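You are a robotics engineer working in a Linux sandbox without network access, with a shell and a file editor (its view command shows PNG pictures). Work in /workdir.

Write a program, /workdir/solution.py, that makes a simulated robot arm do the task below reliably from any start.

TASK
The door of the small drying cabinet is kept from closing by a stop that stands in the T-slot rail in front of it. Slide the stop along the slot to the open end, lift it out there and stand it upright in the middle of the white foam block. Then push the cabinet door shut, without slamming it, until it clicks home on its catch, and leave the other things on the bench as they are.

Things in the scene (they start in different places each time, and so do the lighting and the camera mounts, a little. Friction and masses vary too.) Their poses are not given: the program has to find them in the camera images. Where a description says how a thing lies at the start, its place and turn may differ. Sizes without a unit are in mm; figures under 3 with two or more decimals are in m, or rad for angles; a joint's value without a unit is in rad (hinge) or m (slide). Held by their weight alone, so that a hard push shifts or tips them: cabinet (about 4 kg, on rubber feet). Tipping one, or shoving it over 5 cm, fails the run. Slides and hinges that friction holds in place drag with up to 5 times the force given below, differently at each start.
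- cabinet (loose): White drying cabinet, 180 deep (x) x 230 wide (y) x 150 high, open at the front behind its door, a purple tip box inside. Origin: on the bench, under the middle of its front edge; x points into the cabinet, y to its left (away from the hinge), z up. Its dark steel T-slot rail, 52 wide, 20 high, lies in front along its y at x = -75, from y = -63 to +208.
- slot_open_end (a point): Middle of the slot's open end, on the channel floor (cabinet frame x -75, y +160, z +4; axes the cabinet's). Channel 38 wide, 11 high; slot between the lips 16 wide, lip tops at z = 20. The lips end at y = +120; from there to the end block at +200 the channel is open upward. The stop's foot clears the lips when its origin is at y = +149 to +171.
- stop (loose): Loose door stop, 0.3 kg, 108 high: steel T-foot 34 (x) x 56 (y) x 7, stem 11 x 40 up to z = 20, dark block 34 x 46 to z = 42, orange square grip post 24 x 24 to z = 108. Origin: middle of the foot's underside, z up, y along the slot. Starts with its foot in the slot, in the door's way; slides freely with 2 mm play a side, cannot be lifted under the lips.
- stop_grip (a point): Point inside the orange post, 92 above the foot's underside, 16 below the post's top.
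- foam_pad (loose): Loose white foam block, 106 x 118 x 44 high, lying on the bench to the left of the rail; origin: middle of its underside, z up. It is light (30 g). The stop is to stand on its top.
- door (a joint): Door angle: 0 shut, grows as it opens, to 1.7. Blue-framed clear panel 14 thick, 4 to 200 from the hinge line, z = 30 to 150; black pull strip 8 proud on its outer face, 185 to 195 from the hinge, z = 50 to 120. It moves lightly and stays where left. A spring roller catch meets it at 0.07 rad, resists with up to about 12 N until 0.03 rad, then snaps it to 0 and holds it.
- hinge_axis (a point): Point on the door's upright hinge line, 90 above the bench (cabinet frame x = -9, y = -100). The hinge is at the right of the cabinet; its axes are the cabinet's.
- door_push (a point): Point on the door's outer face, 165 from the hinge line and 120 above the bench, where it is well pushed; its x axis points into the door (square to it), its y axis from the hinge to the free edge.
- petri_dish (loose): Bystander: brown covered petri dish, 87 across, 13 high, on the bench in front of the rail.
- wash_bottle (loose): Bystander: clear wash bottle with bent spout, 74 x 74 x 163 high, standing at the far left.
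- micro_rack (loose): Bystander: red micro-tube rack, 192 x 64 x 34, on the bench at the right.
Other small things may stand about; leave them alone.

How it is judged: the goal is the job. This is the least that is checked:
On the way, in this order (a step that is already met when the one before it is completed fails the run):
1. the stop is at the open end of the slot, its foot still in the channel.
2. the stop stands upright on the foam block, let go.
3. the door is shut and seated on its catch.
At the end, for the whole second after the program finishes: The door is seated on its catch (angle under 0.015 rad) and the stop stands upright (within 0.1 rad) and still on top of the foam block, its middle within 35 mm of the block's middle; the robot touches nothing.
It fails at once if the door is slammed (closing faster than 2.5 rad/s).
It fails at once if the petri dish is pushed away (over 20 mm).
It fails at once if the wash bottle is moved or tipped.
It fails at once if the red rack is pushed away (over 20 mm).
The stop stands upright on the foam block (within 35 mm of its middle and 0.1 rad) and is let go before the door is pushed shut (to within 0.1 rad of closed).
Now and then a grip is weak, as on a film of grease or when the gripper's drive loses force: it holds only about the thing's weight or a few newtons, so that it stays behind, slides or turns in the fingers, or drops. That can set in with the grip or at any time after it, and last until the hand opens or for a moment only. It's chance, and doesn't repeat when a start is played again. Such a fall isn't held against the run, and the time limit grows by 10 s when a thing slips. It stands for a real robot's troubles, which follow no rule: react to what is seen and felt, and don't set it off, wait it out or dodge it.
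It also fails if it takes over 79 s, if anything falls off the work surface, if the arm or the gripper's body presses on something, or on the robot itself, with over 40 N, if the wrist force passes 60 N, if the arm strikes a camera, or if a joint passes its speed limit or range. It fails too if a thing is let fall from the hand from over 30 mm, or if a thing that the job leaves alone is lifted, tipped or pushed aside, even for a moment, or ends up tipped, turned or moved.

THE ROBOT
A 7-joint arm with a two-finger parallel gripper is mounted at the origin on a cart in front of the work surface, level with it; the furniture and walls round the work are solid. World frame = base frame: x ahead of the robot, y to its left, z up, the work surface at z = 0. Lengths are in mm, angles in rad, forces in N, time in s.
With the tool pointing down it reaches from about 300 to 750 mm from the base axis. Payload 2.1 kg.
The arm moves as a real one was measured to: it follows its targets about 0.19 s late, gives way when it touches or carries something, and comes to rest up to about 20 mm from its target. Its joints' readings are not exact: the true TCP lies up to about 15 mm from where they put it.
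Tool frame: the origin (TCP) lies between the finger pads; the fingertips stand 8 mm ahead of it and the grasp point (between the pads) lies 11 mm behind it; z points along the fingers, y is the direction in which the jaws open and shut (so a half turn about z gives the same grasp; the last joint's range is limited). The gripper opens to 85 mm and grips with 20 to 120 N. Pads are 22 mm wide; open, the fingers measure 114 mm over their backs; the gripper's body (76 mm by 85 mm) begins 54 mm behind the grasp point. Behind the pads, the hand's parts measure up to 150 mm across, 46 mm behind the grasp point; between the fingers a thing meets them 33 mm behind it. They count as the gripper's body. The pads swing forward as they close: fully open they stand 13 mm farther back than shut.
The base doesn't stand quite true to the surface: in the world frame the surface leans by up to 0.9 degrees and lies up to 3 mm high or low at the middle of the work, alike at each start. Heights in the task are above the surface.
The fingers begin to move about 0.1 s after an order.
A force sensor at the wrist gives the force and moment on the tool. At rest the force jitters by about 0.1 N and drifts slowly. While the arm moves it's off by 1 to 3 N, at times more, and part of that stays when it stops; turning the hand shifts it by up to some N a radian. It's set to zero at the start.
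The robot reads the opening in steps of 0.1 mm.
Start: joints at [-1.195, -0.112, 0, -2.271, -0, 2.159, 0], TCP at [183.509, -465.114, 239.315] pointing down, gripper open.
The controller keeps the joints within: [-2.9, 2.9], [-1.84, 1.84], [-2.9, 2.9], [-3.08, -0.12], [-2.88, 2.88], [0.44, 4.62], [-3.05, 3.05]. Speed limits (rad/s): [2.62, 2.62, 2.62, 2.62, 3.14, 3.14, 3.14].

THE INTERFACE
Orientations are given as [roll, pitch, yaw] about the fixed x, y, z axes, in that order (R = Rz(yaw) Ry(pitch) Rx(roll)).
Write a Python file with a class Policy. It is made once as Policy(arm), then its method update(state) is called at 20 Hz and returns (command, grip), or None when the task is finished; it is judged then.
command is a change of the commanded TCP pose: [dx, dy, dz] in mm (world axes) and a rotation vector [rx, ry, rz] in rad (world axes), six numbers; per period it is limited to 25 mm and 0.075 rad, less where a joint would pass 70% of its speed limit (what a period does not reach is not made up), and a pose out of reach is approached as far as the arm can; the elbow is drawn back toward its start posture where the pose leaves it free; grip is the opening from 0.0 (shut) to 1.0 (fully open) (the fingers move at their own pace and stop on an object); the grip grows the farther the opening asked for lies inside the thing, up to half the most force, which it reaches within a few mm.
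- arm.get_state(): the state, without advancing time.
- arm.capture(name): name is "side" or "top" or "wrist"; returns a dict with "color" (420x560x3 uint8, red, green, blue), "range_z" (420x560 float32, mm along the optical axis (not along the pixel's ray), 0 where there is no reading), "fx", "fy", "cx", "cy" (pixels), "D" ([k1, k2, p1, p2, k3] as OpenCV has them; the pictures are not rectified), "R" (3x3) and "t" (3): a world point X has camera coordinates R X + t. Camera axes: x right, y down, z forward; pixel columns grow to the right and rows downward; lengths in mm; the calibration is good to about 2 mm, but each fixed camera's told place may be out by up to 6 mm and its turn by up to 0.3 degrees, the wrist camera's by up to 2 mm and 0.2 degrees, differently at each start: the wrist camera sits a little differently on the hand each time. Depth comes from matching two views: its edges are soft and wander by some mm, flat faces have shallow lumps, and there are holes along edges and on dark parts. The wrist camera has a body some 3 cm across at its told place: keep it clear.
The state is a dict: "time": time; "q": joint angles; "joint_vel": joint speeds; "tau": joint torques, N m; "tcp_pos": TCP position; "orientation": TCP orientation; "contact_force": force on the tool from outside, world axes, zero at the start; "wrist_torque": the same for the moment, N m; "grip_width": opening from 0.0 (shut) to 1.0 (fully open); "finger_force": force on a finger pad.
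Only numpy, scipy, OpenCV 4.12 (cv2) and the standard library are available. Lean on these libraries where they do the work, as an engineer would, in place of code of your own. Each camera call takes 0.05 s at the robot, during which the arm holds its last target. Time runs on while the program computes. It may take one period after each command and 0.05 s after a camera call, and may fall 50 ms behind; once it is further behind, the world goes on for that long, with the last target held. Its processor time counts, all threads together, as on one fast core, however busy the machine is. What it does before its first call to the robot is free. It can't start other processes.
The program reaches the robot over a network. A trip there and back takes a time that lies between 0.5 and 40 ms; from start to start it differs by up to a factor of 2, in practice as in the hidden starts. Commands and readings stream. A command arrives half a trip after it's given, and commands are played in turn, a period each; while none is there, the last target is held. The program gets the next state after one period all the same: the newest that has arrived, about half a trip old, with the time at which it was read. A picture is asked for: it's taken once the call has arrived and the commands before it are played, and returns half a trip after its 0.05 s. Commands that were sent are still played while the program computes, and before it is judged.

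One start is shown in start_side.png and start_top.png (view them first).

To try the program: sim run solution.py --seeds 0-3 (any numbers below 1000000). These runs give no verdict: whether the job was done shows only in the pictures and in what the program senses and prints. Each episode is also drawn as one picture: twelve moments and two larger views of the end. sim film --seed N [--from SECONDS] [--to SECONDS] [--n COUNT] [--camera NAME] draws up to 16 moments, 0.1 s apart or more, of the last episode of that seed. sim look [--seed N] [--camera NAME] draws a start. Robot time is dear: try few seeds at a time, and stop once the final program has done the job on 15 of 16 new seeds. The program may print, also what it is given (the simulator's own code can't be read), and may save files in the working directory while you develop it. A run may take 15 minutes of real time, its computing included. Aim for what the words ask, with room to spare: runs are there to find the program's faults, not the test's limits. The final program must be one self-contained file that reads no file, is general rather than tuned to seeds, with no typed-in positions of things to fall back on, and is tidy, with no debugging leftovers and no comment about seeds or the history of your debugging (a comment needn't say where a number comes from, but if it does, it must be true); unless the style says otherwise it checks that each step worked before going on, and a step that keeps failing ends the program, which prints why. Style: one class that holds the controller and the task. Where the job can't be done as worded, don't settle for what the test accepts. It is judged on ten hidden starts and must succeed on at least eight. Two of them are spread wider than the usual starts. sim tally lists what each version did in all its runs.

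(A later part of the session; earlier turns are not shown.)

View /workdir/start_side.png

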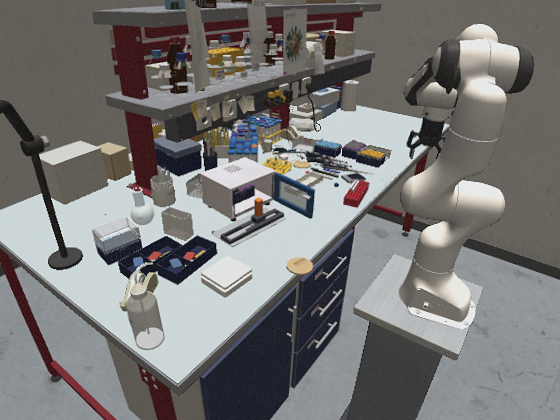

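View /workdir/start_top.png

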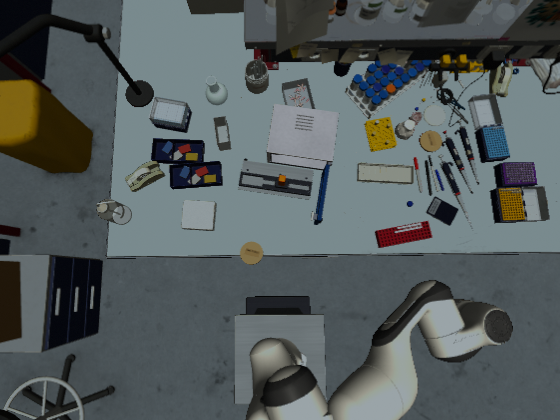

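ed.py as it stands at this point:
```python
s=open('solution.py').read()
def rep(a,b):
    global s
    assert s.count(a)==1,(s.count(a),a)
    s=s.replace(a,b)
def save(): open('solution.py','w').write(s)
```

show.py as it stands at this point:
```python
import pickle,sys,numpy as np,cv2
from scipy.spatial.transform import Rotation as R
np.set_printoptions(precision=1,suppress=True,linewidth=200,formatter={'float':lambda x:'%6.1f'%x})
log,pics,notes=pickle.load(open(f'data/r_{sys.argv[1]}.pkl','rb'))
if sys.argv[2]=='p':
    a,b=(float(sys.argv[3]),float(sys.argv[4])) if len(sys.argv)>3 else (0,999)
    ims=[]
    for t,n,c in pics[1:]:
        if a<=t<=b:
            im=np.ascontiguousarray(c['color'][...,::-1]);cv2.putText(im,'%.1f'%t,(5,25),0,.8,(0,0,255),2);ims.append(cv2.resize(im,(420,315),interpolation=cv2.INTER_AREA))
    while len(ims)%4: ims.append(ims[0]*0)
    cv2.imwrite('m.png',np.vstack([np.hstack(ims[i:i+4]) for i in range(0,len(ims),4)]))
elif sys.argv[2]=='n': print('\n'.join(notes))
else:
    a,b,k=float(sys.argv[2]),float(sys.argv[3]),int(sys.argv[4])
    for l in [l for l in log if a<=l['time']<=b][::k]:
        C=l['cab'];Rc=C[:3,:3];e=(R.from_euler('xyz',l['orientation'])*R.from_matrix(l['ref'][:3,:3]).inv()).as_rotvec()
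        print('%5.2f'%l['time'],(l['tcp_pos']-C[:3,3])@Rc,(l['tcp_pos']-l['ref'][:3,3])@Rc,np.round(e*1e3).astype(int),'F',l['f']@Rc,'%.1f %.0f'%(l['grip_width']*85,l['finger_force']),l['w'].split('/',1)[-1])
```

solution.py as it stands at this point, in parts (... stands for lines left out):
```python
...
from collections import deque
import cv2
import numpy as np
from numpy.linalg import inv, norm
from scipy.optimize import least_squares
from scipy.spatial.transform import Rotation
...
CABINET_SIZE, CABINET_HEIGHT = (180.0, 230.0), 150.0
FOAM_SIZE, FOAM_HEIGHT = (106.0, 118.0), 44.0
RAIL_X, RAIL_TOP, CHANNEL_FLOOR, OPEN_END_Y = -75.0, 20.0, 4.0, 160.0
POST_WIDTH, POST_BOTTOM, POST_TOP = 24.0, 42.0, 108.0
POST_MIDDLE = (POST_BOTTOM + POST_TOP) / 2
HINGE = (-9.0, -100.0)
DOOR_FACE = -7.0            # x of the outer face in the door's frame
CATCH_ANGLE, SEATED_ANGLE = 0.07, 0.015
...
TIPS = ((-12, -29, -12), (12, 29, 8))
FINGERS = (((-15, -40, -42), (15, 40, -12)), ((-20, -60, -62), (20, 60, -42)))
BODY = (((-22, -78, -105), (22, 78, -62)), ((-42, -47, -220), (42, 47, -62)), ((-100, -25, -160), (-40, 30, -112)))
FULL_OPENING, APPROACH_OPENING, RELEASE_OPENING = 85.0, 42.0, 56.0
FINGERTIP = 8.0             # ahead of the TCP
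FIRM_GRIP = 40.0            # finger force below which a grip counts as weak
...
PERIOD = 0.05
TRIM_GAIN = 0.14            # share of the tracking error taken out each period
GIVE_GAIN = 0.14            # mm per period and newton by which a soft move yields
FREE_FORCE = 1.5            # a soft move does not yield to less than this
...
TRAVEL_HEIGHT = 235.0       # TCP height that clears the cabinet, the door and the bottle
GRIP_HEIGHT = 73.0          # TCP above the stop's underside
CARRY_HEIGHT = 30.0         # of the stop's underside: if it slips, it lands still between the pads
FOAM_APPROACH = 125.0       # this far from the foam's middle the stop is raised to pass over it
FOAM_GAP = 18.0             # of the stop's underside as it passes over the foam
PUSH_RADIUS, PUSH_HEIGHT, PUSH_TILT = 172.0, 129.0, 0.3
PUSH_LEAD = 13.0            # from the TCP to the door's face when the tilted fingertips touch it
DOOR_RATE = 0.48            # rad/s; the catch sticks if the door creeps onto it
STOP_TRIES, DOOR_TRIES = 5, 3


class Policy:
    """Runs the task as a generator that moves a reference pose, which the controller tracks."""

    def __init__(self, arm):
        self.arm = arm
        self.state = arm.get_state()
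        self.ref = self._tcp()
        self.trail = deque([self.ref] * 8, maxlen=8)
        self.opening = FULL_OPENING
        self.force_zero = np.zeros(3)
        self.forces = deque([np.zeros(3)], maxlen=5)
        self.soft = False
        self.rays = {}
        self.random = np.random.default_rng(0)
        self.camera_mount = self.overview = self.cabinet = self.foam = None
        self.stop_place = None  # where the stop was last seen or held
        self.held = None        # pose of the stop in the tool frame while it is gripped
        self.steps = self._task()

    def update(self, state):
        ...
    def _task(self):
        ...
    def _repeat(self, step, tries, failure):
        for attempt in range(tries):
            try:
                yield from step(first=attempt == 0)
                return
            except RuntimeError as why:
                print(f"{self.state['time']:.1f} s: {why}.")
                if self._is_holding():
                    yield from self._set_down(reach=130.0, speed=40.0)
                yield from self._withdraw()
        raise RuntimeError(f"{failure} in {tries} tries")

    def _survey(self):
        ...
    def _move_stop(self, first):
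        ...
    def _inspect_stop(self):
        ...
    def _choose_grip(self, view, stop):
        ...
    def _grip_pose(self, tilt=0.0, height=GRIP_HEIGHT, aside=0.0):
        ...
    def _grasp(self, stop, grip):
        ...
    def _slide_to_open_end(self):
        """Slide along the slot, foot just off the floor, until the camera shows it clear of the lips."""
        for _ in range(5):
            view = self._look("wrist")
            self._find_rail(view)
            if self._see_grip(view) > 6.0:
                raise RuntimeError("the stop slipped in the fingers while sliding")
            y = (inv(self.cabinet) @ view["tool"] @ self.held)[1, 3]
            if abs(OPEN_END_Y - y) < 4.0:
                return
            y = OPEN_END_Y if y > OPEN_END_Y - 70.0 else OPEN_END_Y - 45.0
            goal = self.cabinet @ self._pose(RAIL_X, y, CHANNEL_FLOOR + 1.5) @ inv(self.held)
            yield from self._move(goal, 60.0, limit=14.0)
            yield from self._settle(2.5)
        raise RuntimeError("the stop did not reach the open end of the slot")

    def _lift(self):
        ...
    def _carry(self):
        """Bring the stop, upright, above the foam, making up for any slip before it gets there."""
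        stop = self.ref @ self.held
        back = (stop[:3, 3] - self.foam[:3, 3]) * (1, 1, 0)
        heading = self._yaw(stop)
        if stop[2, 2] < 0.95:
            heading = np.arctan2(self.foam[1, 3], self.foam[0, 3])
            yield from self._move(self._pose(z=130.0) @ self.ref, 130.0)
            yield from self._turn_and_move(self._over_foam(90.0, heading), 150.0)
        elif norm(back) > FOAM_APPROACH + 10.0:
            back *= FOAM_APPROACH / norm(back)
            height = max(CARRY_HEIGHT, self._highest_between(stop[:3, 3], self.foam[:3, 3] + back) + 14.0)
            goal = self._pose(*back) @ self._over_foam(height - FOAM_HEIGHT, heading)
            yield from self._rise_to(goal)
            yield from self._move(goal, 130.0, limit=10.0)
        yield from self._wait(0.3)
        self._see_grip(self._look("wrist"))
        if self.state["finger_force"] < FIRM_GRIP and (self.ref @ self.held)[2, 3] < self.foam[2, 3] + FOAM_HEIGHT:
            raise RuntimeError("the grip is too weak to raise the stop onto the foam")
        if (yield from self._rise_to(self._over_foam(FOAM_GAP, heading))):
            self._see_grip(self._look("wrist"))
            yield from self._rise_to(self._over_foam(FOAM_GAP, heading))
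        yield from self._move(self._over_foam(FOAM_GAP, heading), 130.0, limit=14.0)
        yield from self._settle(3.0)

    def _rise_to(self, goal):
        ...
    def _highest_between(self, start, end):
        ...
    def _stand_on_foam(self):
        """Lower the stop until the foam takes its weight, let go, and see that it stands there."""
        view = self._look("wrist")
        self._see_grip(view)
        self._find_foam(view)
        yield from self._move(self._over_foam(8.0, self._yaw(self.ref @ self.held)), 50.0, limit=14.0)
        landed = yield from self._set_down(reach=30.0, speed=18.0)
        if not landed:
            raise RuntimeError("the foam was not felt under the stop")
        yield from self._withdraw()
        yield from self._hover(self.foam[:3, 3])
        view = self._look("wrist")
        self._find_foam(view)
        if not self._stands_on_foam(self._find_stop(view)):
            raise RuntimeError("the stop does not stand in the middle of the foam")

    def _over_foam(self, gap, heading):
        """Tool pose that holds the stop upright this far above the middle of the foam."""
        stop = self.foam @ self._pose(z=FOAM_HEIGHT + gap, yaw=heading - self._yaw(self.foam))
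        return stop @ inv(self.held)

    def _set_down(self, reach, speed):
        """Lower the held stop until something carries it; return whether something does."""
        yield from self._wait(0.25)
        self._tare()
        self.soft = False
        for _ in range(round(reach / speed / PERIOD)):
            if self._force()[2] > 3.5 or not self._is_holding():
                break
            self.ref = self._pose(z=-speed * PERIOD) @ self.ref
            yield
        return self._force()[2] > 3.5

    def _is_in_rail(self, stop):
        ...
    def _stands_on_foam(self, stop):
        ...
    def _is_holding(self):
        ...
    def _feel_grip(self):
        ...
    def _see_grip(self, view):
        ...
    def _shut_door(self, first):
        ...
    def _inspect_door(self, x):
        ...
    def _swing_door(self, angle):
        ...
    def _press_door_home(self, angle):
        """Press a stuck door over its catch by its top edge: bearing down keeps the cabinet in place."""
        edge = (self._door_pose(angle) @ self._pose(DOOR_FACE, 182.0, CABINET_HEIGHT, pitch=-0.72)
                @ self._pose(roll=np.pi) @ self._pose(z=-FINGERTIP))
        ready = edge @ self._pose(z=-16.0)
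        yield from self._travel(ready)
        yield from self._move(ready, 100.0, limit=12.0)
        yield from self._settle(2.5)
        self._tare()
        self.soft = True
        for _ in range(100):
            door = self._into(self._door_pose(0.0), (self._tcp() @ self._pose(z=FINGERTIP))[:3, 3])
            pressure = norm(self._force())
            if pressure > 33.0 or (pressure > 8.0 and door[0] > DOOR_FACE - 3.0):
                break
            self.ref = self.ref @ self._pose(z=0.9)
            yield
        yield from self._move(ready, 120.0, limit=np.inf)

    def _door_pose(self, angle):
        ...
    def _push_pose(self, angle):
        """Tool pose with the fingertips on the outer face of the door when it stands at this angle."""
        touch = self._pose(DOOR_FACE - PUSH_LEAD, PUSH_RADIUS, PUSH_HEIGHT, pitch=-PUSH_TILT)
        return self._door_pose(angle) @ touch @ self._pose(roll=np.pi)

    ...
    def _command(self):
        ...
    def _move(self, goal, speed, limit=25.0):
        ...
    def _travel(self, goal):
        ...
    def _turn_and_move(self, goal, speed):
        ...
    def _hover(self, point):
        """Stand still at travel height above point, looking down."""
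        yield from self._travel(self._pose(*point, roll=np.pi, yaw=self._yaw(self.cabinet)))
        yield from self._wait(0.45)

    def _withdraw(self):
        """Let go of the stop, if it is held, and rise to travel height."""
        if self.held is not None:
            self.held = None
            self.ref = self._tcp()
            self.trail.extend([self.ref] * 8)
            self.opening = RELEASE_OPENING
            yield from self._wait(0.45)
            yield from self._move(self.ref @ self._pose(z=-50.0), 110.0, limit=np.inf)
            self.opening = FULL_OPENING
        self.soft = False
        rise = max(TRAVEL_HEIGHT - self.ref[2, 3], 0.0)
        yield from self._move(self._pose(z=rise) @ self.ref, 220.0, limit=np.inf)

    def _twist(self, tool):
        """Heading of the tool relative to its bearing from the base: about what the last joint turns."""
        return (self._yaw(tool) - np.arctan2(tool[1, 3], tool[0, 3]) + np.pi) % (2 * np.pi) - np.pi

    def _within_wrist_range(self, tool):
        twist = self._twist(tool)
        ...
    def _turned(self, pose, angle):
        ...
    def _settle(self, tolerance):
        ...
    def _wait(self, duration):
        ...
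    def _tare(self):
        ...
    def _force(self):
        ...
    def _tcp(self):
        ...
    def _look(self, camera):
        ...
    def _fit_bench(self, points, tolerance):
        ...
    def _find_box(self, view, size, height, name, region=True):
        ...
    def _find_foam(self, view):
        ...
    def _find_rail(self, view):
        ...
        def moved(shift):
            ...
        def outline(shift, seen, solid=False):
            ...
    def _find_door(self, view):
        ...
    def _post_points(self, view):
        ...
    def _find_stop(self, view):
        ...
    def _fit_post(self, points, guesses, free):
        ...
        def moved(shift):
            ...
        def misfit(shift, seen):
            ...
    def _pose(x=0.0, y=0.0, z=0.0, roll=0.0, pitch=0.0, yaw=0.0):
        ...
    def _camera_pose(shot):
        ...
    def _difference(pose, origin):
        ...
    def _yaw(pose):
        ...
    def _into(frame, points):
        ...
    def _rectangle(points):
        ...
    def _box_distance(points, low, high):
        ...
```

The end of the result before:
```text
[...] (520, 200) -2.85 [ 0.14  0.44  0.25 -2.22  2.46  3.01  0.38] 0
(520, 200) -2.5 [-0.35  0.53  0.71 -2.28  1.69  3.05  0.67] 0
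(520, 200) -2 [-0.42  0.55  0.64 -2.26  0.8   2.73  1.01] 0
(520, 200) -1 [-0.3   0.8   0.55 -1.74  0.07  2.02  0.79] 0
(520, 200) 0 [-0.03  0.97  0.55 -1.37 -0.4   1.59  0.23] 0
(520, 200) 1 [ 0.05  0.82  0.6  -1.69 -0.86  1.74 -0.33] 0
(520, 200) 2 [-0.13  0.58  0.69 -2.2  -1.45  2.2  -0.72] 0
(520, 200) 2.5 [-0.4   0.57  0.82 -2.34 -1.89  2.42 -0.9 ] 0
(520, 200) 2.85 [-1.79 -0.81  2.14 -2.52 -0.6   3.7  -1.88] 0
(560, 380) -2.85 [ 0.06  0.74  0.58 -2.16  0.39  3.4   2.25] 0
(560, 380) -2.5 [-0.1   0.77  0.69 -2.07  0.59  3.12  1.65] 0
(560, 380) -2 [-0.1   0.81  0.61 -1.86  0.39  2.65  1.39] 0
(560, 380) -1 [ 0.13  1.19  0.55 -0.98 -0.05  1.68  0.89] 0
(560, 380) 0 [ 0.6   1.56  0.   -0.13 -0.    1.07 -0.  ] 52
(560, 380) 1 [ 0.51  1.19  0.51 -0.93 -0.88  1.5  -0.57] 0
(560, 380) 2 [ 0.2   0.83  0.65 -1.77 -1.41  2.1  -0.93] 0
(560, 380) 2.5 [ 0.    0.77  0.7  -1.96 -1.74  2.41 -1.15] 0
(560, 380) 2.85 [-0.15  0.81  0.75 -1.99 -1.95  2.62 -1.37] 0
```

```bash
cd /workdir; python3 - <<'E'
from ed import *
rep('''            heading = np.arctan2(self.foam[1, 3], self.foam[0, 3])
            yield from self._move(self._pose(z=130.0) @ self.ref, 130.0)
            yield from self._turn_and_move(self._over_foam(90.0, heading), 150.0)
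''','''            heading = np.arctan2(self.foam[1, 3], self.foam[0, 3]) + LEANING_TWIST
            yield from self._move(self._pose(z=120.0) @ self.ref, 130.0)
            yield from self._turn_and_move(self._pose(*self.foam[:2, 3], 190.0, roll=np.pi, yaw=heading), 150.0)
            yield from self._move(self._over_foam(45.0, heading), 150.0)
''')
rep('''STOP_TRIES, DOOR''','''LEANING_TWIST = -0.9        # at this twist the wrist has the range to stand a fallen stop up
STOP_TRIES, DOOR''')
save()
E
(cat solution.py harness.py x3.py; echo "DROP_AT=240;STUCK=True;VERBOSE=True") > dev1.py; sim run dev1.py --seeds 4-5 | grep -v -e ' rail ' -e 'held.*w 23.2 ff'
```

```text
seed 4: ran (60.06 s, 0.08 s of it while the program computed)
  peaks (forces smoothed over 0.04 s; joint_speed as a share of its limit): {'wrist_N': 36.17, 'joint_speed': 0.66}
  printed:
    inject 17.025
    18.1 s: the stop has nearly slipped out of the fingers.
    47.9 s: the door is still open by 0.075 rad.
    Done: the stop stands on the foam and the door is on its catch.
    id 892064
     0.00 cabinet [706.7 -45.2  -7.9] rpy(mrad) [ -9  -2 -33]
     0.00 foam block [499.9 419.7 -12.2] rpy(mrad) [  -7   -6 -549]
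     3.68 foam block [524.3 414.5  -2.2] rpy(mrad) [   6  -40 -492]
     5.75 stop in cab [-74.   54.3   4.6] rpy(mrad) [0 0 0] | foam [ 227.3 -346.8    1.1] rpy(mrad) [-18  13 477]
    16.12 highest 11.7
    21.44 foam block [523.5 412.3  -2. ] rpy(mrad) [   3  -43 -492]
    22.66 stop in cab [-89.9 329.5   3.6] rpy(mrad) [ 4 12  9] | foam [  81.9 -100.5   -1.6] rpy(mrad) [ -1  23 499]
    22.66 grip 0.0 [ 0.  0. 73.] rpy(mrad) [3142    0    0]
    31.82 foam block [519.7 415.4  -1.6] rpy(mrad) [   4  -40 -486]
    35.85 foam block [523.8 411.8  -1.6] rpy(mrad) [   3  -42 -503]
    35.85 stop in cab [-111.4  455.6   50.8] rpy(mrad) [-3 -7 40] | foam [ 3.4  1.5 44.8] rpy(mrad) [ -8   4 541]
    38.02 door 1.2540
    47.89 door 0.0754
    48.71 door 0.0708
    58.67 door -0.0051
    F grasp 15.5 slide 4.7 lift 3.4 carry 9.4 place 9.9 swing 8.5 press 36.3 | fitq 0.97
    weak ff 17.175 17.725
     5.75 stop in cab [-74.   54.3   4.6] rpy(mrad) [0 0 0] | foam [ 227.3 -346.8    1.1] rpy(mrad) [-18  13 477]
    35.85 stop in cab [-111.4  455.6   50.8] rpy(mrad) [-3 -7 40] | foam [ 3.4  1.5 44.8] rpy(mrad) [ -8   4 541]
    38.02 door 1.2540
    58.67 door -0.0051
seed 5: ran (69.02 s, 0.05 s of it while the program computed)
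  peaks (forces smoothed over 0.04 s; joint_speed as a share of its limit): {'wrist_N': 35.19, 'joint_speed': 0.71}
  printed:
    inject 16.525
    17.0 s: the stop is not between the fingers.
    39.5 s: the foam block was not found.
    57.0 s: the door is still open by 0.072 rad.
    Done: the stop stands on the foam and the door is on its catch.
    id 290645
     0.00 cabinet [ 730.4 -148.8    1.7] rpy(mrad) [ -8  -2 -99]
     0.00 foam block [466.8 292.3  -2.3] rpy(mrad) [    0    -8 -1343]
     3.27 foam block [484.2 287.9   1.1] rpy(mrad) [   27   -25 -1278]
     5.29 stop in cab [-75.3  37.1   3.4] rpy(mrad) [0 0 0] | foam [409.7 -26.   -2.2] rpy(mrad) [ -19   12 1211]
    15.78 highest 9.8
    20.02 foam block [483.6 287.3   0.8] rpy(mrad) [   27   -27 -1285]
    21.29 stop in cab [-119.3  237.4   21. ] rpy(mrad) [-1925  1551   760] | foam [199.3   9.1  14.4] rpy(mrad) [-1931  1564  1982]
    21.29 grip 0.0 [ 0.  0. 73.] rpy(mrad) [3142 -991    0]
    29.32 held [-60.6  -0.  -40.9] rpy(mrad) [  0 981   0] shift 1.0 cab [-125.4  249.9   18.7] w 22.8 ff 60
    30.24 held [-60.9   0.  -40.9] rpy(mrad) [  0 983   0] shift 0.3 cab [-127.5  249.2   24.5] w 22.8 ff 60
    37.41 held [-61.4   0.  -40.9] rpy(mrad) [  0 984   0] shift 0.5 cab [-210.6  419.2   94.5] w 22.8 ff 60
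    39.48 held [-60.7  -0.  -40.5] rpy(mrad) [  0 983   0] shift 0.9 cab [-191.4  423.1   71.4] w 22.8 ff 60
    44.20 foam block [483.4 286.7   1.2] rpy(mrad) [   27   -28 -1272]
    45.02 stop in cab [-192.3  410.1   51.7] rpy(mrad) [  -5   -1 -239] | foam [11.4 -1.  43.8] rpy(mrad) [-15   6 976]
    47.13 door 1.2629
    56.95 door 0.0720
    57.77 door 0.0725
    67.58 door -0.0005
    F grasp 2.6 slide 5.8 lift 4.6 carry 6.8 place 0.0 swing 9.4 press 35.6 | fitq 0.98
    weak ff 16.675 16.975
     5.29 stop in cab [-75.3  37.1   3.4] rpy(mrad) [0 0 0] | foam [409.7 -26.   -2.2] rpy(mrad) [ -19   12 1211]
    45.02 stop in cab [-192.3  410.1   51.7] rpy(mrad) [  -5   -1 -239] | foam [11.4 -1.  43.8] rpy(mrad) [-15   6 976]
    47.13 door 1.2629
    67.58 door -0.0005
seed 4 drawn, picture: /workdir/pics/film_16_4.png
seed 5 drawn, picture: /workdir/pics/film_16_5.png
2 run
```

```bash
cd /workdir; python3 show.py 892064 16 21 3 | cut -c1-170; python3 show.py 892064 22.6 35 4| cut -c1-170; python3 show.py 892064 52.5 57 2| cut -c1-170; python3 show.py 290645 p 20 46; sim film --seed 5 --from 21 --to 44 --n 16
```

View /workdir/m.png

```text
16.02 [ -72.3  159.1  104.2] [   2.0    0.1   -0.4] [-3 -2 -2] F [  -0.4    0.0   -2.9] 23.2 59 lift/settle/wait
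16.18 [ -73.0  158.9  104.5] [   1.5   -1.9   -0.0] [-3 -1 -2] F [  -0.4    0.1   -3.1] 23.2 59 carry/move
16.32 [ -74.5  158.8  103.4] [   1.3  -11.0   -1.3] [-4  2 -2] F [  -0.4   -0.2   -3.2] 23.2 59 carry/move
16.48 [ -75.7  161.6  103.0] [   2.1  -23.2   -1.7] [-5  4  3] F [  -0.4   -0.5   -2.8] 23.2 59 carry/move
16.62 [ -77.8  171.0  103.3] [   2.6  -33.3   -1.6] [-6  5  7] F [   0.6   -1.4   -3.2] 23.2 59 carry/move
16.77 [ -81.9  187.5  103.8] [   1.6  -39.2   -1.3] [-5  6  7] F [  -0.1   -0.5   -3.3] 23.2 59 carry/move
16.93 [ -87.6  209.2  104.8] [  -0.9  -41.2   -0.5] [-3  6  6] F [  -0.2    0.2   -3.0] 23.2 59 carry/move
17.07 [ -92.5  233.1  107.8] [  -2.7  -40.8    2.3] [2 2 4] F [   0.5    0.1   -2.9] 23.2 59 carry/move
17.23 [ -95.7  257.1  112.1] [  -2.9  -38.4    6.4] [ 8 -4  2] F [  -0.4   -0.1   -0.5] 34.1 0 carry/move
17.38 [ -97.3  280.3  117.0] [  -2.0  -33.4   11.1] [13 -9  0] F [   0.9   -0.6    0.5] 34.8 1 carry/move
17.52 [ -98.5  298.8  118.6] [  -1.5  -28.0   12.6] [15 -8 -3] F [   0.0    0.1   -1.3] 21.6 58 carry/move
17.68 [ -98.5  313.6  119.1] [  -0.6  -19.9   13.1] [14 -8 -4] F [   0.3   -1.4    2.1] 21.4 57 carry/move
17.82 [ -98.0  324.6  118.5] [  -0.0   -9.4   12.5] [13 -7 -5] F [  -0.1   -2.0    6.4] 21.3 59 carry/wait
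17.98 [ -96.5  329.6  118.6] [   1.4   -4.4   12.5] [11 -7 -4] F [  -0.8   -2.2    8.0] 21.3 59 carry/wait
18.19 [ -95.3  331.2  118.5] [   2.7   -2.7   12.5] [ 6 -4 -3] F [  -1.5   -3.3   11.4] 21.3 60 wait
18.34 [ -94.9  331.9  118.5] [   3.1   -2.0   12.4] [ 4 -4 -2] F [  -1.8   -3.9   13.6] 21.3 60 wait
18.49 [ -94.7  332.4  118.5] [   3.4   -1.7   18.4] [ 2 -6 -1] F [  -0.3   -0.8    3.4] 21.3 60 set_down
18.64 [ -94.6  332.4  118.3] [   0.0    0.1   -0.1] [-1 -1  0] F [  -1.0   -1.6    8.6] 21.3 61 wait
18.79 [-100.1  332.7  104.5] [  -5.5    0.3  -13.9] [-11  17   1] F [   1.5    3.5  -12.4] 39.4 0 wait
18.94 [-106.9  334.6   80.7] [ -12.2    2.3  -37.7] [-19  38   4] F [   1.2    3.4  -14.5] 55.9 0 wait
19.09 [-104.6  335.5   76.9] [  -9.8    3.2  -46.7] [-19  35   4] F [   1.2    4.0  -14.8] 56.0 0 move
19.24 [ -93.6  337.6   89.8] [   1.6    5.4  -46.2] [-8 11 -1] F [   1.2    4.0  -14.3] 56.0 0 move
19.39 [ -85.1  338.3  112.6] [  10.5    6.3  -38.2] [  2 -13  -5] F [   1.8    4.2  -13.6] 56.0 0 move
19.54 [ -83.7  336.5  139.3] [  12.2    4.6  -23.9] [  3 -22  -7] F [   1.5    4.0  -13.8] 56.0 0 move
19.69 [ -85.9  333.8  161.6] [  10.2    2.0   -6.7] [  0 -24  -8] F [   1.7    3.6  -13.1] 56.0 0 move
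19.84 [ -88.7  332.1  174.4] [   7.0    0.5   -5.0] [ -4 -22  -8] F [   1.2    3.8  -12.9] 56.0 0 move
19.99 [ -91.4  331.3  177.4] [   3.6    0.3  -26.4] [ -7 -15  -9] F [   1.8    4.0  -13.7] 73.3 0 move
20.14 [ -94.8  330.0  183.6] [  -0.5   -0.5  -44.5] [-10  -4  -9] F [   1.6    4.2  -14.6] 85.0 0 move
20.29 [ -95.5  329.0  204.2] [  -1.5   -1.2  -35.0] [-10   0  -9] F [   1.7    4.0  -13.9] 85.0 0 move
20.44 [ -95.0  328.6  229.3] [   0.9  -18.3  -10.3] [ -7 -12  -8] F [   2.3    3.9  -13.0] 85.0 0 hover/travel/turn_and_move/move
20.59 [ -96.5  331.7  242.0] [   3.5  -53.1    1.4] [ -6 -29  -6] F [   1.8    2.5  -12.9] 85.0 0 hover/travel/turn_and_move/move
20.74 [-102.9  350.5  245.3] [   1.5  -75.1    3.7] [ -4 -35  10] F [   1.6    2.0  -13.5] 85.0 0 hover/travel/turn_and_move/move
20.89 [-111.1  388.3  247.0] [  -3.9  -63.1    4.7] [ -1 -31  20] F [   1.4    3.3  -13.7] 85.0 0 hover/travel/turn_and_move/move
22.61 [ -93.5  319.4  240.5] [   3.4    0.7    1.5] [ -8  17 -18] F [   1.9    3.8  -13.9] 85.0 0 inspect_stop/hover/wait
22.88 [-100.9  322.4  237.8] [  -5.3    2.1   14.5] [ 2  8 -3] F [   1.5    3.7  -13.5] 81.6 0 grasp/move
23.08 [-101.6  322.2  231.0] [  -9.0   -1.6   42.2] [13  4 -1] F [   1.4    4.0  -12.8] 53.8 0 grasp/move
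23.28 [-102.0  322.8  206.2] [ -12.4   -4.5   51.9] [23  3 -3] F [   1.5    4.4  -12.6] 42.0 0 grasp/move
23.48 [ -99.9  325.3  168.0] [ -11.6   -3.6   29.4] [24  8 -4] F [   1.4    3.9  -13.9] 42.0 0 grasp/move
23.68 [ -98.0  327.3  139.9] [  -9.7   -1.7    1.4] [20 12 -3] F [   1.7    3.9  -14.5] 42.0 0 grasp/settle/wait
23.88 [ -96.1  327.6  136.5] [  -7.8   -1.4   -2.1] [15  8  4] F [   1.6    3.8  -13.6] 42.0 0 grasp/settle
24.08 [ -90.0  329.6  142.0] [  -1.8    0.7    3.4] [15 -8 12] F [   1.8    4.0  -13.3] 42.0 0 grasp/settle
24.28 [ -86.6  330.9  143.3] [   1.7    1.9    4.8] [ 13 -14  17] F [   1.5    3.9  -13.4] 42.0 0 grasp/settle
24.48 [ -85.9  330.9  139.9] [   2.4    2.0    1.3] [  8 -11  13] F [   1.8    3.9  -13.9] 42.0 0 grasp/settle
24.75 [ -86.7  330.1  136.6] [   2.0    1.1    3.0] [-1 -2  4] F [   0.2    0.2    0.2] 42.0 0 grasp/move
24.95 [ -87.2  329.6  134.8] [   2.4    0.6   13.6] [-8  4  0] F [  -0.1   -0.1    0.3] 42.0 0 grasp/move
25.15 [ -89.1  328.4  127.6] [   1.6   -0.7   22.1] [-20  16  -1] F [   0.2   -0.3    0.6] 42.0 0 grasp/move
25.35 [ -89.2  328.6  113.4] [   2.7   -0.4   23.2] [-25  17  -1] F [   0.4    0.2    0.1] 42.0 0 grasp/move
25.55 [ -90.2  329.0   95.3] [   2.4   -0.2   16.0] [-24  10  -1] F [  -0.2   -0.6   -0.1] 42.0 0 grasp/move
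25.75 [ -91.8  329.1   81.4] [   1.1   -0.0    4.9] [-20   3   0] F [  -0.2   -0.3   -0.2] 42.0 0 grasp/settle/wait
25.95 [ -92.2  328.7   76.3] [   0.7   -0.4   -0.1] [-16  -3   0] F [  -0.0   -0.2    0.2] 42.0 0 grasp/settle/wait
26.15 [ -90.7  328.3   76.4] [   2.1   -0.8   -0.0] [-11  -6  -6] F [   0.2    0.2    0.2] 42.0 0 grasp/wait
26.35 [ -90.0  328.5   76.8] [   2.8   -0.6    0.3] [ -6  -6 -13] F [   0.1    0.4    2.3] 23.2 60 grasp/wait
26.55 [ -89.9  328.3   76.8] [   3.0   -0.8    0.3] [ -3  -5 -12] F [  -0.7   -0.5    2.7] 23.2 59 grasp/wait
26.75 [ -90.0  328.2   76.8] [   2.9   -0.9    0.1] [-1 -4 -6] F [  -0.4   -0.8    2.5] 23.2 59 lift/move
27.02 [ -90.2  328.2   76.8] [   2.5   -0.8   -4.1] [ 0 -3  0] F [   0.5   -0.7    1.4] 23.2 59 lift/move
27.22 [ -91.2  329.0   77.0] [   1.4    0.1   -8.2] [ 2 -2  2] F [   0.6   -0.0   -0.6] 23.2 59 lift/move
27.42 [ -93.5  330.6   77.2] [  -0.9    1.7   -8.2] [4 1 2] F [   0.1    0.3   -2.6] 23.2 59 lift/settle/wait
27.62 [ -94.3  330.9   78.1] [  -1.7    1.9   -7.3] [5 0 3] F [  -0.1   -0.2   -2.9] 23.2 59 lift/settle
27.82 [ -93.2  331.3   81.0] [  -0.6    2.4   -4.5] [ 7 -4  3] F [  -0.0   -0.2   -2.7] 23.2 59 lift/settle
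28.09 [ -92.8  330.7   84.6] [  -0.3    1.9   -5.2] [ 7 -4  2] F [  -0.2    0.1   -3.0] 23.2 59 lift/move
28.29 [ -93.6  329.7   87.0] [  -1.3    1.1  -11.1] [5 0 1] F [   0.0   -0.1   -3.2] 23.2 59 lift/move
28.49 [ -94.3  328.8   93.6] [  -2.1    0.3   -8.9] [4 2 1] F [   0.1    0.1   -3.2] 23.2 59 lift/move
28.69 [ -94.3  328.5  100.7] [  -2.2   -0.0   -1.8] [4 2 1] F [  -0.1   -0.2   -2.2] 23.2 59 lift/settle/wait
28.89 [ -94.3  328.4  102.1] [  -2.1   -0.1   -0.3] [4 2 1] F [  -0.0    0.1   -2.9] 23.2 59 carry/wait
29.09 [ -94.4  328.4  102.1] [  -2.3   -0.2   -0.4] [4 2 1] F [   0.0    0.1   -2.9] 23.2 59 carry/wait
29.36 [ -94.4  328.3  102.0] [  -2.5   -0.1   -7.3] [4 2 1] F [   0.0    0.2   -3.0] 23.2 59 carry/rise_to/move
29.56 [ -93.6  328.5  104.3] [  -2.0    0.4  -19.1] [3 4 0] F [  -0.1   -0.3   -3.6] 23.2 59 carry/rise_to/move
29.76 [ -91.0  329.0  115.9] [   0.2    1.2  -19.3] [2 4 0] F [   0.4   -0.3   -3.0] 23.2 59 carry/rise_to/move
29.96 [ -89.3  329.1  132.0] [   1.8    1.4   -5.1] [4 1 0] F [   0.3   -0.1   -2.3] 23.2 59 carry/rise_to/wait
30.16 [ -89.5  328.8  139.6] [   1.6    1.0    2.5] [4 0 0] F [  -0.1   -0.0   -2.3] 23.2 59 carry/rise_to/wait
30.43 [ -90.0  328.5  139.6] [   2.5   -8.1    2.3] [5 3 0] F [   0.2    0.2   -3.1] 23.2 59 carry/move
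30.62 [ -90.9  330.0  139.6] [   5.2  -28.8    1.7] [9 6 3] F [   0.5   -0.5   -2.9] 23.2 59 carry/move
30.82 [ -98.0  344.4  140.3] [   2.8  -43.6    1.5] [9 7 7] F [  -0.0   -1.1   -2.3] 23.2 59 carry/move
31.02 [-106.9  374.3  141.8] [  -1.3  -43.9    2.2] [10  7  9] F [  -0.5    0.2   -3.0] 23.2 59 carry/move
31.23 [-112.6  406.3  142.3] [  -3.0  -36.3    2.1] [9 6 9] F [  -0.1    0.0   -2.3] 23.2 59 carry/move
31.43 [-114.9  432.7  141.7] [  -3.2  -22.7    1.1] [6 5 7] F [  -0.3    0.5   -3.0] 23.2 59 carry/move
31.62 [-114.4  449.6  140.5] [  -2.7   -6.5   -0.1] [2 3 5] F [  -0.3    0.4   -2.7] 23.2 59 carry/settle/wait
31.82 [-111.4  454.2  139.2] [   0.4   -1.9   -1.1] [2 3 1] F [   0.0   -0.1   -2.8] 23.2 59 stand_on_foam/move
32.10 [-109.3  455.5  139.4] [   4.1   -2.0    3.6] [ 1  1 -1] F [  -0.0   -0.1   -2.6] 23.2 59 stand_on_foam/move
32.30 [-110.3  456.0  137.8] [   4.7   -2.8    6.5] [-2  1 -2] F [   0.2   -0.3   -2.8] 23.2 59 stand_on_foam/move
32.50 [-113.7  458.0  133.6] [   1.4   -0.8    2.6] [-6  6 -1] F [  -0.1    0.0   -3.1] 23.2 59 stand_on_foam/set_down/wait
32.70 [-115.5  459.2  131.6] [  -0.3    0.3    2.4] [-8  8  0] F [   0.2    0.2    0.2] 23.2 59 stand_on_foam/set_down
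32.90 [-115.2  458.8  131.4] [   0.1   -0.2    5.8] [-10   7  -1] F [  -0.1   -0.0    0.3] 23.2 59 stand_on_foam/set_down
33.10 [-113.9  458.8  129.0] [   1.5   -0.3    7.0] [-7  4 -2] F [   0.1   -0.2    0.5] 23.2 59 stand_on_foam/set_down
33.30 [-113.9  459.0  124.0] [   0.0    0.0    0.0] [0 0 0] F [   0.3   -2.2    8.1] 23.2 61 stand_on_foam/withdraw/wait
33.50 [-113.0  459.6  123.8] [   0.9    0.6   -0.2] [ 3 -4  0] F [   0.1   -0.0    2.9] 33.9 0 stand_on_foam/withdraw/wait
33.70 [-113.2  460.1  123.5] [   0.7    1.1   -0.5] [ 4 -6  1] F [   0.3   -0.1    2.9] 56.0 0 stand_on_foam/withdraw/wait
33.90 [-113.1  460.0  123.5] [   0.9    1.1   -9.2] [ 3 -6  1] F [   0.4   -0.1    2.9] 56.0 0 stand_on_foam/withdraw/move
34.10 [-112.7  459.9  124.2] [   1.6    1.1  -27.2] [ 3 -8  1] F [   0.4   -0.0    2.1] 56.0 0 stand_on_foam/withdraw/move
34.30 [-111.5  461.0  136.3] [   3.1    2.2  -32.5] [  7 -14   2] F [   0.2   -0.1    2.2] 56.0 0 stand_on_foam/withdraw/move
34.50 [-111.7  460.5  159.5] [   3.0    1.7  -15.8] [  6 -14   1] F [   0.4   -0.5    2.5] 56.0 0 stand_on_foam/withdraw/move
34.70 [-113.1  458.9  175.3] [   0.9    0.7  -24.5] [  2 -12   1] F [   0.3   -0.1    3.2] 66.5 0 stand_on_foam/withdraw/move
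34.90 [-113.6  457.2  189.4] [  -0.5   -0.3  -42.5] [-5 -6 -1] F [  -0.0   -0.3    1.6] 85.0 0 stand_on_foam/withdraw/move
52.52 [ -44.6   79.2  167.4] [  -5.8   -1.1    6.1] [-3 -5 -2] F [  -0.3   -0.3   -0.2] 0.0 0 press_door_home
52.62 [ -44.8   79.2  166.5] [  -7.3   -1.2    6.6] [-4 -3 -1] F [  -0.3   -0.3   -0.1] 0.0 0 press_door_home
52.73 [ -45.0   79.2  165.8] [  -8.7   -1.3    7.2] [-4  0 -1] F [  -0.2   -0.4   -0.2] 0.0 0 press_door_home
52.83 [ -45.1   79.2  165.1] [ -10.0   -1.4    7.9] [-5  1  0] F [  -0.0   -0.4    0.1] 0.0 0 press_door_home
52.92 [ -45.3   79.3  163.6] [ -11.3   -1.4    7.8] [-5  3  0] F [  -0.2   -0.1    0.0] 0.0 0 press_door_home
53.02 [ -44.6   79.7  161.5] [ -11.8   -1.1    7.0] [-4  6  1] F [  -0.5   -0.1    0.1] 0.0 0 press_door_home
53.12 [ -42.6   80.1  159.2] [ -11.0   -0.7    6.0] [-3  8  1] F [  -0.5   -0.2    0.2] 0.0 0 press_door_home
53.23 [ -39.8   80.5  156.7] [  -9.3   -0.5    4.9] [-1  9  1] F [  -0.4   -0.3    0.2] 0.0 0 press_door_home
53.33 [ -38.2   80.8  156.0] [  -9.0   -0.2    5.5] [0 9 1] F [ -13.9   -1.0   11.1] -0.0 7 press_door_home
53.42 [ -38.2   80.8  155.9] [ -10.1   -0.3    6.8] [0 9 0] F [ -14.9   -1.5   11.3] -0.0 8 press_door_home
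53.52 [ -37.5   80.8  156.2] [ -10.7   -0.4    8.5] [0 8 0] F [  -8.7   -1.0    6.7] -0.0 2 press_door_home
53.62 [ -37.0   80.8  156.0] [ -11.3   -0.4    9.7] [1 7 1] F [  -8.0   -0.7    6.4] -0.0 4 press_door_home
53.73 [ -36.8   80.9  156.0] [ -12.3   -0.4   11.0] [1 7 1] F [  -8.5   -0.5    6.0] -0.0 5 press_door_home
53.83 [ -36.5   81.0  155.9] [ -13.2   -0.5   12.2] [1 5 1] F [  -8.8   -0.4    6.4] -0.0 4 press_door_home
53.92 [ -35.9   81.1  155.8] [ -13.7   -0.4   13.5] [1 2 1] F [  -8.7   -0.5    7.0] -0.0 4 press_door_home
54.02 [ -34.4   81.3  155.6] [ -13.4   -0.4   14.6] [ 1 -2  1] F [  -8.3   -0.6    7.5] -0.0 4 press_door_home
54.12 [ -32.0   81.5  155.3] [ -12.2   -0.2   15.7] [ 1 -7  1] F [  -7.3   -0.6    7.3] -0.0 3 press_door_home
54.23 [ -29.0   81.3  152.7] [ -10.4   -0.5   14.4] [ 1 -6  0] F [  -3.1   -0.3    3.1] -0.0 1 press_door_home
54.33 [ -26.0   81.1  147.5] [  -8.6   -0.7   10.6] [ 1 -3  0] F [ -15.6    0.2   12.8] -0.0 17 press_door_home
54.42 [ -26.4   81.3  147.8] [ -10.2   -0.7   12.2] [ 0 -8 -1] F [ -14.2   -1.1   11.9] -0.0 7 press_door_home
54.52 [ -26.3   81.3  147.8] [ -11.3   -0.7   13.6] [ 0 -8 -2] F [ -16.3   -1.1   13.1] -0.0 8 press_door_home
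54.62 [ -26.4   81.3  147.7] [ -12.5   -0.8   14.8] [ 0 -8 -2] F [ -17.4   -1.3   14.3] -0.0 9 press_door_home
54.73 [ -26.4   81.3  147.6] [ -13.7   -0.9   16.1] [ 0 -8 -2] F [ -18.0   -1.2   15.4] -0.0 9 press_door_home
54.83 [ -26.4   81.4  147.6] [ -14.9   -0.9   17.5] [ 0 -8 -1] F [ -17.9   -1.1   15.7] -0.0 9 press_door_home
54.92 [ -26.4   81.4  147.5] [ -16.1   -1.0   18.7] [ 0 -9 -1] F [ -18.1   -1.2   16.3] -0.0 9 press_door_home
55.02 [ -26.5   81.4  147.4] [ -17.4   -1.1   20.0] [ 0 -9  0] F [ -18.4   -1.2   16.8] -0.0 9 press_door_home
55.12 [ -26.5   81.4  147.4] [ -18.5   -1.2   21.3] [ 0 -9  0] F [ -18.8   -1.1   17.5] -0.0 10 press_door_home
55.23 [ -26.5   81.4  147.4] [ -19.7   -1.2   22.6] [ 0 -9  0] F [ -19.5   -1.2   18.3] -0.0 10 press_door_home
55.33 [ -26.5   81.4  147.3] [ -20.9   -1.3   24.0] [ 1 -9  0] F [ -20.2   -1.3   19.0] -0.0 10 press_door_home
55.42 [ -26.5   81.4  147.3] [ -22.1   -1.4   25.3] [ 1 -9  0] F [ -20.8   -1.2   19.7] -0.0 11 press_door_home
55.52 [ -26.5   81.4  147.2] [ -23.3   -1.5   26.5] [ 1 -9  0] F [ -21.4   -1.3   20.2] -0.0 11 press_door_home
55.62 [ -26.5   81.5  147.2] [ -24.5   -1.5   27.9] [ 1 -9  0] F [ -22.1   -1.3   20.8] -0.0 11 press_door_home
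55.73 [ -26.5   81.5  147.2] [ -25.7   -1.6   29.2] [ 1 -9  0] F [ -22.6   -1.4   21.3] -0.0 11 press_door_home
55.83 [ -26.5   81.5  147.2] [ -26.8   -1.7   30.6] [ 1 -9  0] F [ -23.3   -1.4   21.7] -0.0 12 press_door_home
55.92 [ -26.5   81.4  147.1] [ -27.0   -1.7   30.7] [ 1 -9  0] F [ -24.2   -1.4   22.7] -0.0 12 press_door_home/move
56.02 [ -26.5   81.5  147.0] [ -23.7   -1.4   26.8] [ 1 -9  0] F [ -25.9   -1.6   24.3] -0.0 13 press_door_home/move
56.12 [ -26.5   81.5  147.0] [ -17.9   -1.0   20.1] [ 1 -9  0] F [ -26.2   -1.6   24.9] -0.0 13 press_door_home/move
56.23 [ -26.6   81.5  146.9] [ -10.7   -0.5   11.7] [ 1 -9  0] F [ -25.0   -1.5   24.8] -0.0 12 press_door_home/move
56.33 [ -26.7   81.5  147.1] [  -2.9    0.1    2.8] [ 1 -9  0] F [ -19.7   -1.2   20.8] -0.0 9 press_door_home/move
56.42 [ -29.4   81.0  141.4] [   2.2    0.2  -11.8] [0 9 0] F [   0.2   -0.2    0.0] 0.0 0 press_door_home/move
56.52 [ -32.1   80.1  135.8] [   6.1   -0.3  -25.0] [-2 25 -1] F [  -0.3   -0.4   -1.1] 0.0 0 press_door_home/move
56.62 [ -33.1   79.7  135.5] [   9.8   -0.4  -30.5] [-3 28 -1] F [  -0.0   -0.5   -0.5] 0.0 0 press_door_home/move
56.73 [ -34.4   79.8  138.6] [  10.2   -0.1  -29.4] [-4 26  0] F [   0.2   -0.6   -0.9] 0.0 0 press_door_home/move
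56.83 [ -36.3   80.3  144.6] [   8.2    0.5  -28.5] [-4 22  2] F [   0.1   -0.2   -0.6] 0.0 0 withdraw/move
56.92 [ -38.2   80.6  151.5] [   6.0    1.3  -34.3] [-4 17  3] F [  -0.4   -0.4   -0.5] 0.0 0 withdraw/move
picture: /workdir/pics/part_0_5.png
```

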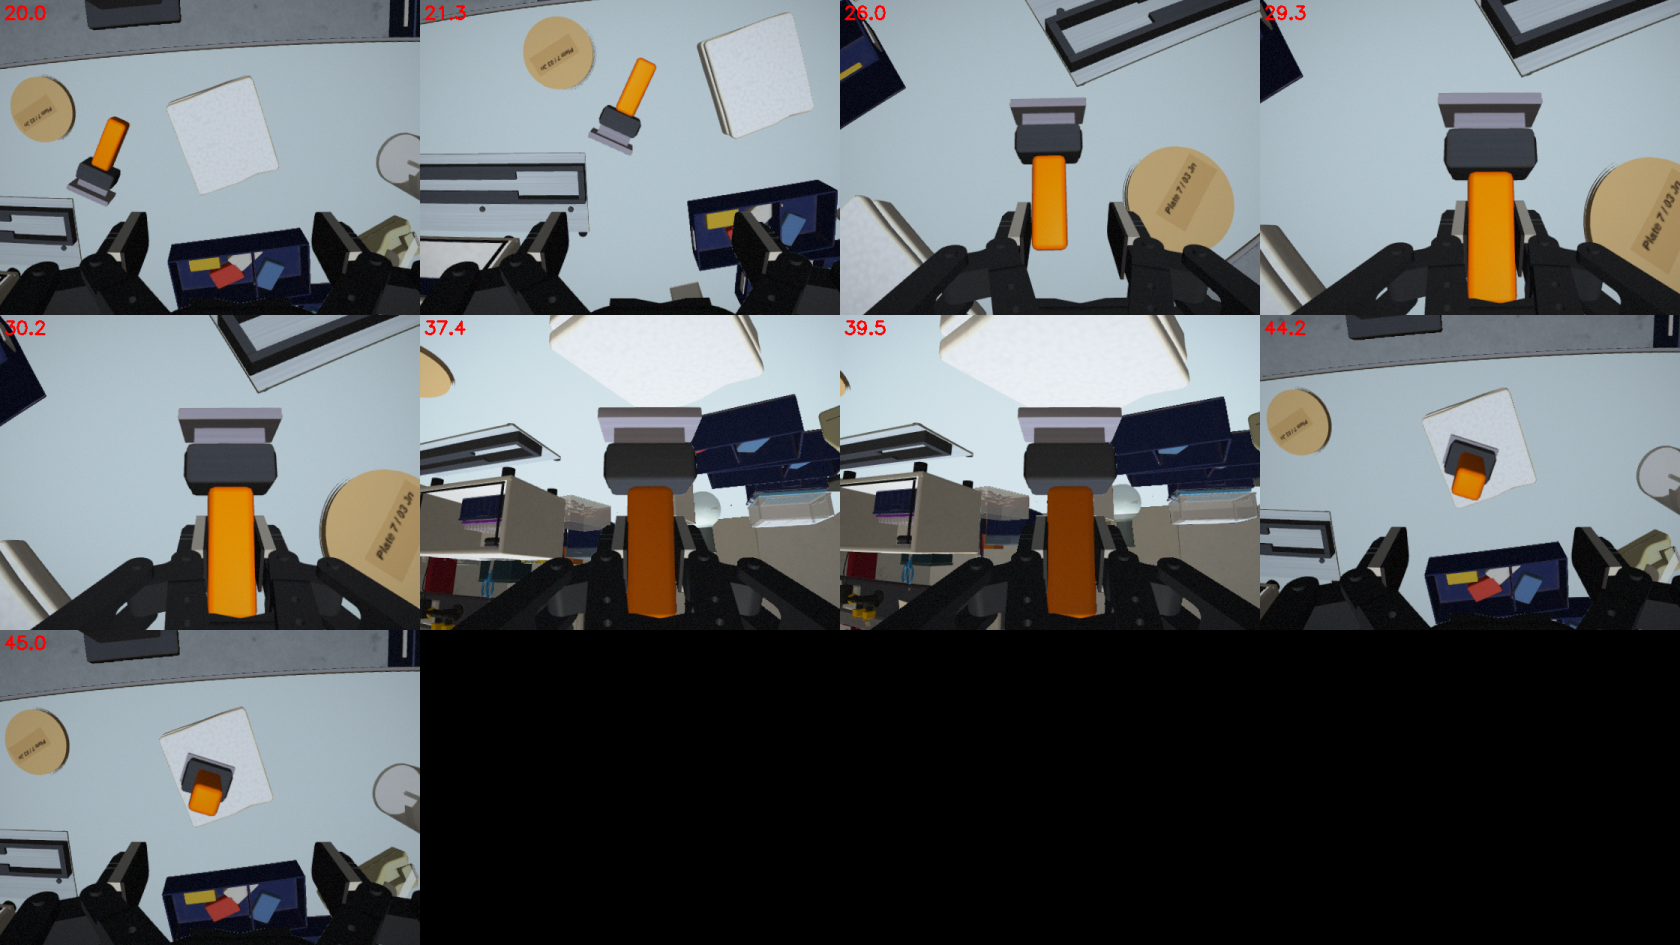

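```bash
cd /workdir; python3 - <<'E'
from ed import *
rep('''                    yield from self._set_down(reach=130.0, speed=40.0)
''','''                    yield from self._ease_off()
                    yield from self._set_down(reach=130.0, speed=28.0)
''')
rep('''    def _set_down(self, reach, speed):''','''    def _ease_off(self):
        """Stop pressing the held stop down, so that the hand does not dive when it opens."""
        self._stay()
        for _ in range(20):
            if self._force()[2] < 4.0:
                break
            self.ref = self._pose(z=1.2) @ self.ref
            yield

    def _set_down(self, reach, speed):''')
rep('''            self.ref = self._tcp()
            self.trail.extend([self.ref] * 8)
            self.opening = RELEASE''','''            self._stay()
            self.opening = RELEASE''')
rep('''    def _twist(self, tool):''','''    def _stay(self):
        """Take where the tool is now for the reference, without moving it."""
        self.ref = self._tcp()
        self.trail.extend([self.ref] * self.trail.maxlen)

    def _twist(self, tool):''')
rep('''        self._see_grip(view)
        self._find_foam(view)
''','''        self._see_grip(view)
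        if self.ref[2, 2] < -0.97:      # a leaning hand does not see the whole foam
            self._find_foam(view)
''')
rep('''        yield from self._wait(0.45)

    def _withdraw''','''        yield from self._wait(0.45)
        self._tare()

    def _withdraw''')
rep('''        for _ in range(100):
            door = self._into(self._door_pose(0.0), (self._tcp() @ self._pose(z=FINGERTIP))[:3, 3])
            pressure = norm(self._force())
            if pressure > 33.0 or (pressure > 8.0 and door[0] > DOOR_FACE - 3.0):
                break
''','''        home = np.inf
        for _ in range(100):
            x, pressure = self._into(self.cabinet, self.state["tcp_pos"])[0], norm(self._force())
            if pressure > 5.0:
                home = min(home, x + angle * EDGE_RADIUS - 3.5)
            if pressure > 33.0 or (pressure > 8.0 and x > home):
                break
''')
rep("DOOR_FACE, 182.0, CABINET_HEIGHT, pitch=-0.72","DOOR_FACE, EDGE_RADIUS, CABINET_HEIGHT, pitch=-EDGE_TILT")
rep('''DOOR_RATE =''','''EDGE_RADIUS, EDGE_TILT = 182.0, 0.72
DOOR_RATE =''')
rep("        return self._door_pose(angle) @ touch @ self._pose(roll=np.pi)","        return self._within_wrist_range(self._door_pose(angle) @ touch @ self._pose(roll=np.pi))")
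save()
E
cat solution.py harness.py > dev.py; sim run dev.py --seeds 6-11 | grep -v drawn
```

```text
seed 6: ran (38.47 s, 0.07 s of it while the program computed)
  peaks (forces smoothed over 0.04 s; joint_speed as a share of its limit): {'wrist_N': 16.39, 'joint_speed': 0.56}
  printed:
    Done: the stop stands on the foam and the door is on its catch.
    id 13735
    F grasp 2.3 slide 4.8 lift 3.5 carry 3.8 place 6.0 swing 17.2 press 0.0 | fitq 0.97
     5.70 stop in cab [-74.9  49.5   4.7] rpy(mrad) [0 0 0] | foam [ 268.9 -364.    -0.5] rpy(mrad) [-22  13 381]
    25.03 stop in cab [-186.2  481.7   53. ] rpy(mrad) [22 -3 20] | foam [ 1.5  4.9 45.1] rpy(mrad) [ 12   7 380]
    27.31 door 1.4504
    37.02 door 0.0029
    27.31 rail [ 633.1 -108.6    6.5] rpy(mrad) [-36 -21 -29] 36ms
    37.02 rail [ 631.7 -111.     5.2] rpy(mrad) [-38 -22 -36] 32ms
seed 7: ran (36.25 s)
  peaks (forces smoothed over 0.04 s; joint_speed as a share of its limit): {'wrist_N': 19.11, 'joint_speed': 0.56}
  printed:
    Done: the stop stands on the foam and the door is on its catch.
    id 309246
    F grasp 2.3 slide 3.7 lift 3.6 carry 3.7 place 5.7 swing 16.4 press 0.0 | fitq 0.96
     5.22 stop in cab [-75.1  59.8   3.8] rpy(mrad) [0 0 0] | foam [ 297.1 -128.6   -1.3] rpy(mrad) [-17  10 846]
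    23.05 stop in cab [-172.5  360.4   50.4] rpy(mrad) [ -2  -1 -73] | foam [ 1.2  3.7 44.5] rpy(mrad) [ -9   5 802]
    24.98 door 1.4860
    34.86 door 0.0029
    24.98 rail [658.3 -75.2   6.9] rpy(mrad) [-32 -26 -87] 24ms
    34.86 rail [657.1 -77.8   5.4] rpy(mrad) [-35 -26 -94] 20ms
seed 8: ran (35.53 s, 0.06 s of it while the program computed)
  peaks (forces smoothed over 0.04 s; joint_speed as a share of its limit): {'wrist_N': 19.01, 'joint_speed': 0.56}
  printed:
    Done: the stop stands on the foam and the door is on its catch.
    id 219636
    F grasp 1.9 slide 6.0 lift 3.3 carry 2.8 place 6.3 swing 18.8 press 0.0 | fitq 0.99
     5.01 stop in cab [-75.   36.9   4.7] rpy(mrad) [0 0 0] | foam [-258.4 -173.7    0.8] rpy(mrad) [  -12    12 -1071]
    23.03 stop in cab [-100.3  340.2   48.2] rpy(mrad) [  3   7 -28] | foam [ 4.  -1.9 45. ] rpy(mrad) [    1    16 -1102]
    24.87 door 1.2792
    34.09 door -0.0028
    24.87 rail [623.1 -38.1   4.8] rpy(mrad) [-34 -18 134] 40ms
    34.09 rail [622.4 -40.9   3.6] rpy(mrad) [-36 -18 132] 38ms
seed 9: ran (34.87 s)
  peaks (forces smoothed over 0.04 s; joint_speed as a share of its limit): {'wrist_N': 15.68, 'joint_speed': 0.56}
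  printed:
    Done: the stop stands on the foam and the door is on its catch.
    id 658992
    F grasp 1.9 slide 7.2 lift 4.4 carry 4.1 place 5.7 swing 16.3 press 0.0 | fitq 0.95
     5.03 stop in cab [-73.2  63.2   4.4] rpy(mrad) [0 0 0] | foam [  25.9 -311.8   -1.6] rpy(mrad) [ -14   12 -123]
    22.42 stop in cab [-137.7  362.2   49.7] rpy(mrad) [ 31 -18  66] | foam [ 0.6  1.7 44.4] rpy(mrad) [ 28 -10 -45]
    24.34 door 1.2583
    33.48 door 0.0015
    24.34 rail [ 639.2 -106.2    6.5] rpy(mrad) [-37 -12 126] 36ms
    33.48 rail [ 638.7 -107.7    5.6] rpy(mrad) [-39 -12 125] 20ms
seed 10: ran (38.14 s, 0.12 s of it while the program computed)
  peaks (forces smoothed over 0.04 s; joint_speed as a share of its limit): {'wrist_N': 19.17, 'joint_speed': 0.56}
  printed:
    Done: the stop stands on the foam and the door is on its catch.
    id 995022
    F grasp 3.1 slide 9.2 lift 4.2 carry 3.7 place 5.3 swing 22.1 press 0.0 | fitq 0.98
     5.89 stop in cab [-74.3  23.4   4.7] rpy(mrad) [0 0 0] | foam [506.2 -37.1   1.4] rpy(mrad) [ -20   18 1503]
    25.12 stop in cab [-71.5 522.8  52.1] rpy(mrad) [ 48 -20 -29] | foam [-2.  -0.5 45.1] rpy(mrad) [  42   -6 1485]
    27.49 door 1.2753
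    36.71 door -0.0008
    27.49 rail [ 606.8 -131.7    4.1] rpy(mrad) [-39 -15  74] 36ms
    36.71 rail [ 605.8 -133.6    3. ] rpy(mrad) [-40 -15  72] 44ms
seed 11: ran (61.69 s, 0.11 s of it while the program computed)
  peaks (forces smoothed over 0.04 s; joint_speed as a share of its limit): {'wrist_N': 19.4, 'joint_speed': 0.37}
  printed:
    15.5 s: the hand met a force of 16 N.
    23.9 s: the hand met a force of 14 N.
    35.5 s: the hand met a force of 18 N.
    44.3 s: the hand met a force of 14 N.
    57.2 s: the hand met a force of 11 N.
    Giving up: the stop was not stood on the foam in 5 tries.
    id 193264
    F grasp 3.1 slide 18.2 lift 3.4 carry 9.6 place 0.0 swing 0.0 press 0.0 | fitq 0.98
     5.53 stop in cab [-74.4  62.7   4.6] rpy(mrad) [0 0 0] | foam [ -53.8 -376.2   -1.3] rpy(mrad) [ -22    8 -709]
    48.08 stop in cab [-74.4 174.4   4.6] rpy(mrad) [0 0 0] | foam [  54.5 -272.2   -1.8] rpy(mrad) [ -19    1 -792]
    52.24 rail [725.2 -28.5   8.3] rpy(mrad) [ -18  -37 -242] 60ms
    53.55 rail [724.8 -28.3   8.1] rpy(mrad) [ -18  -36 -244] 68ms
6 run
```

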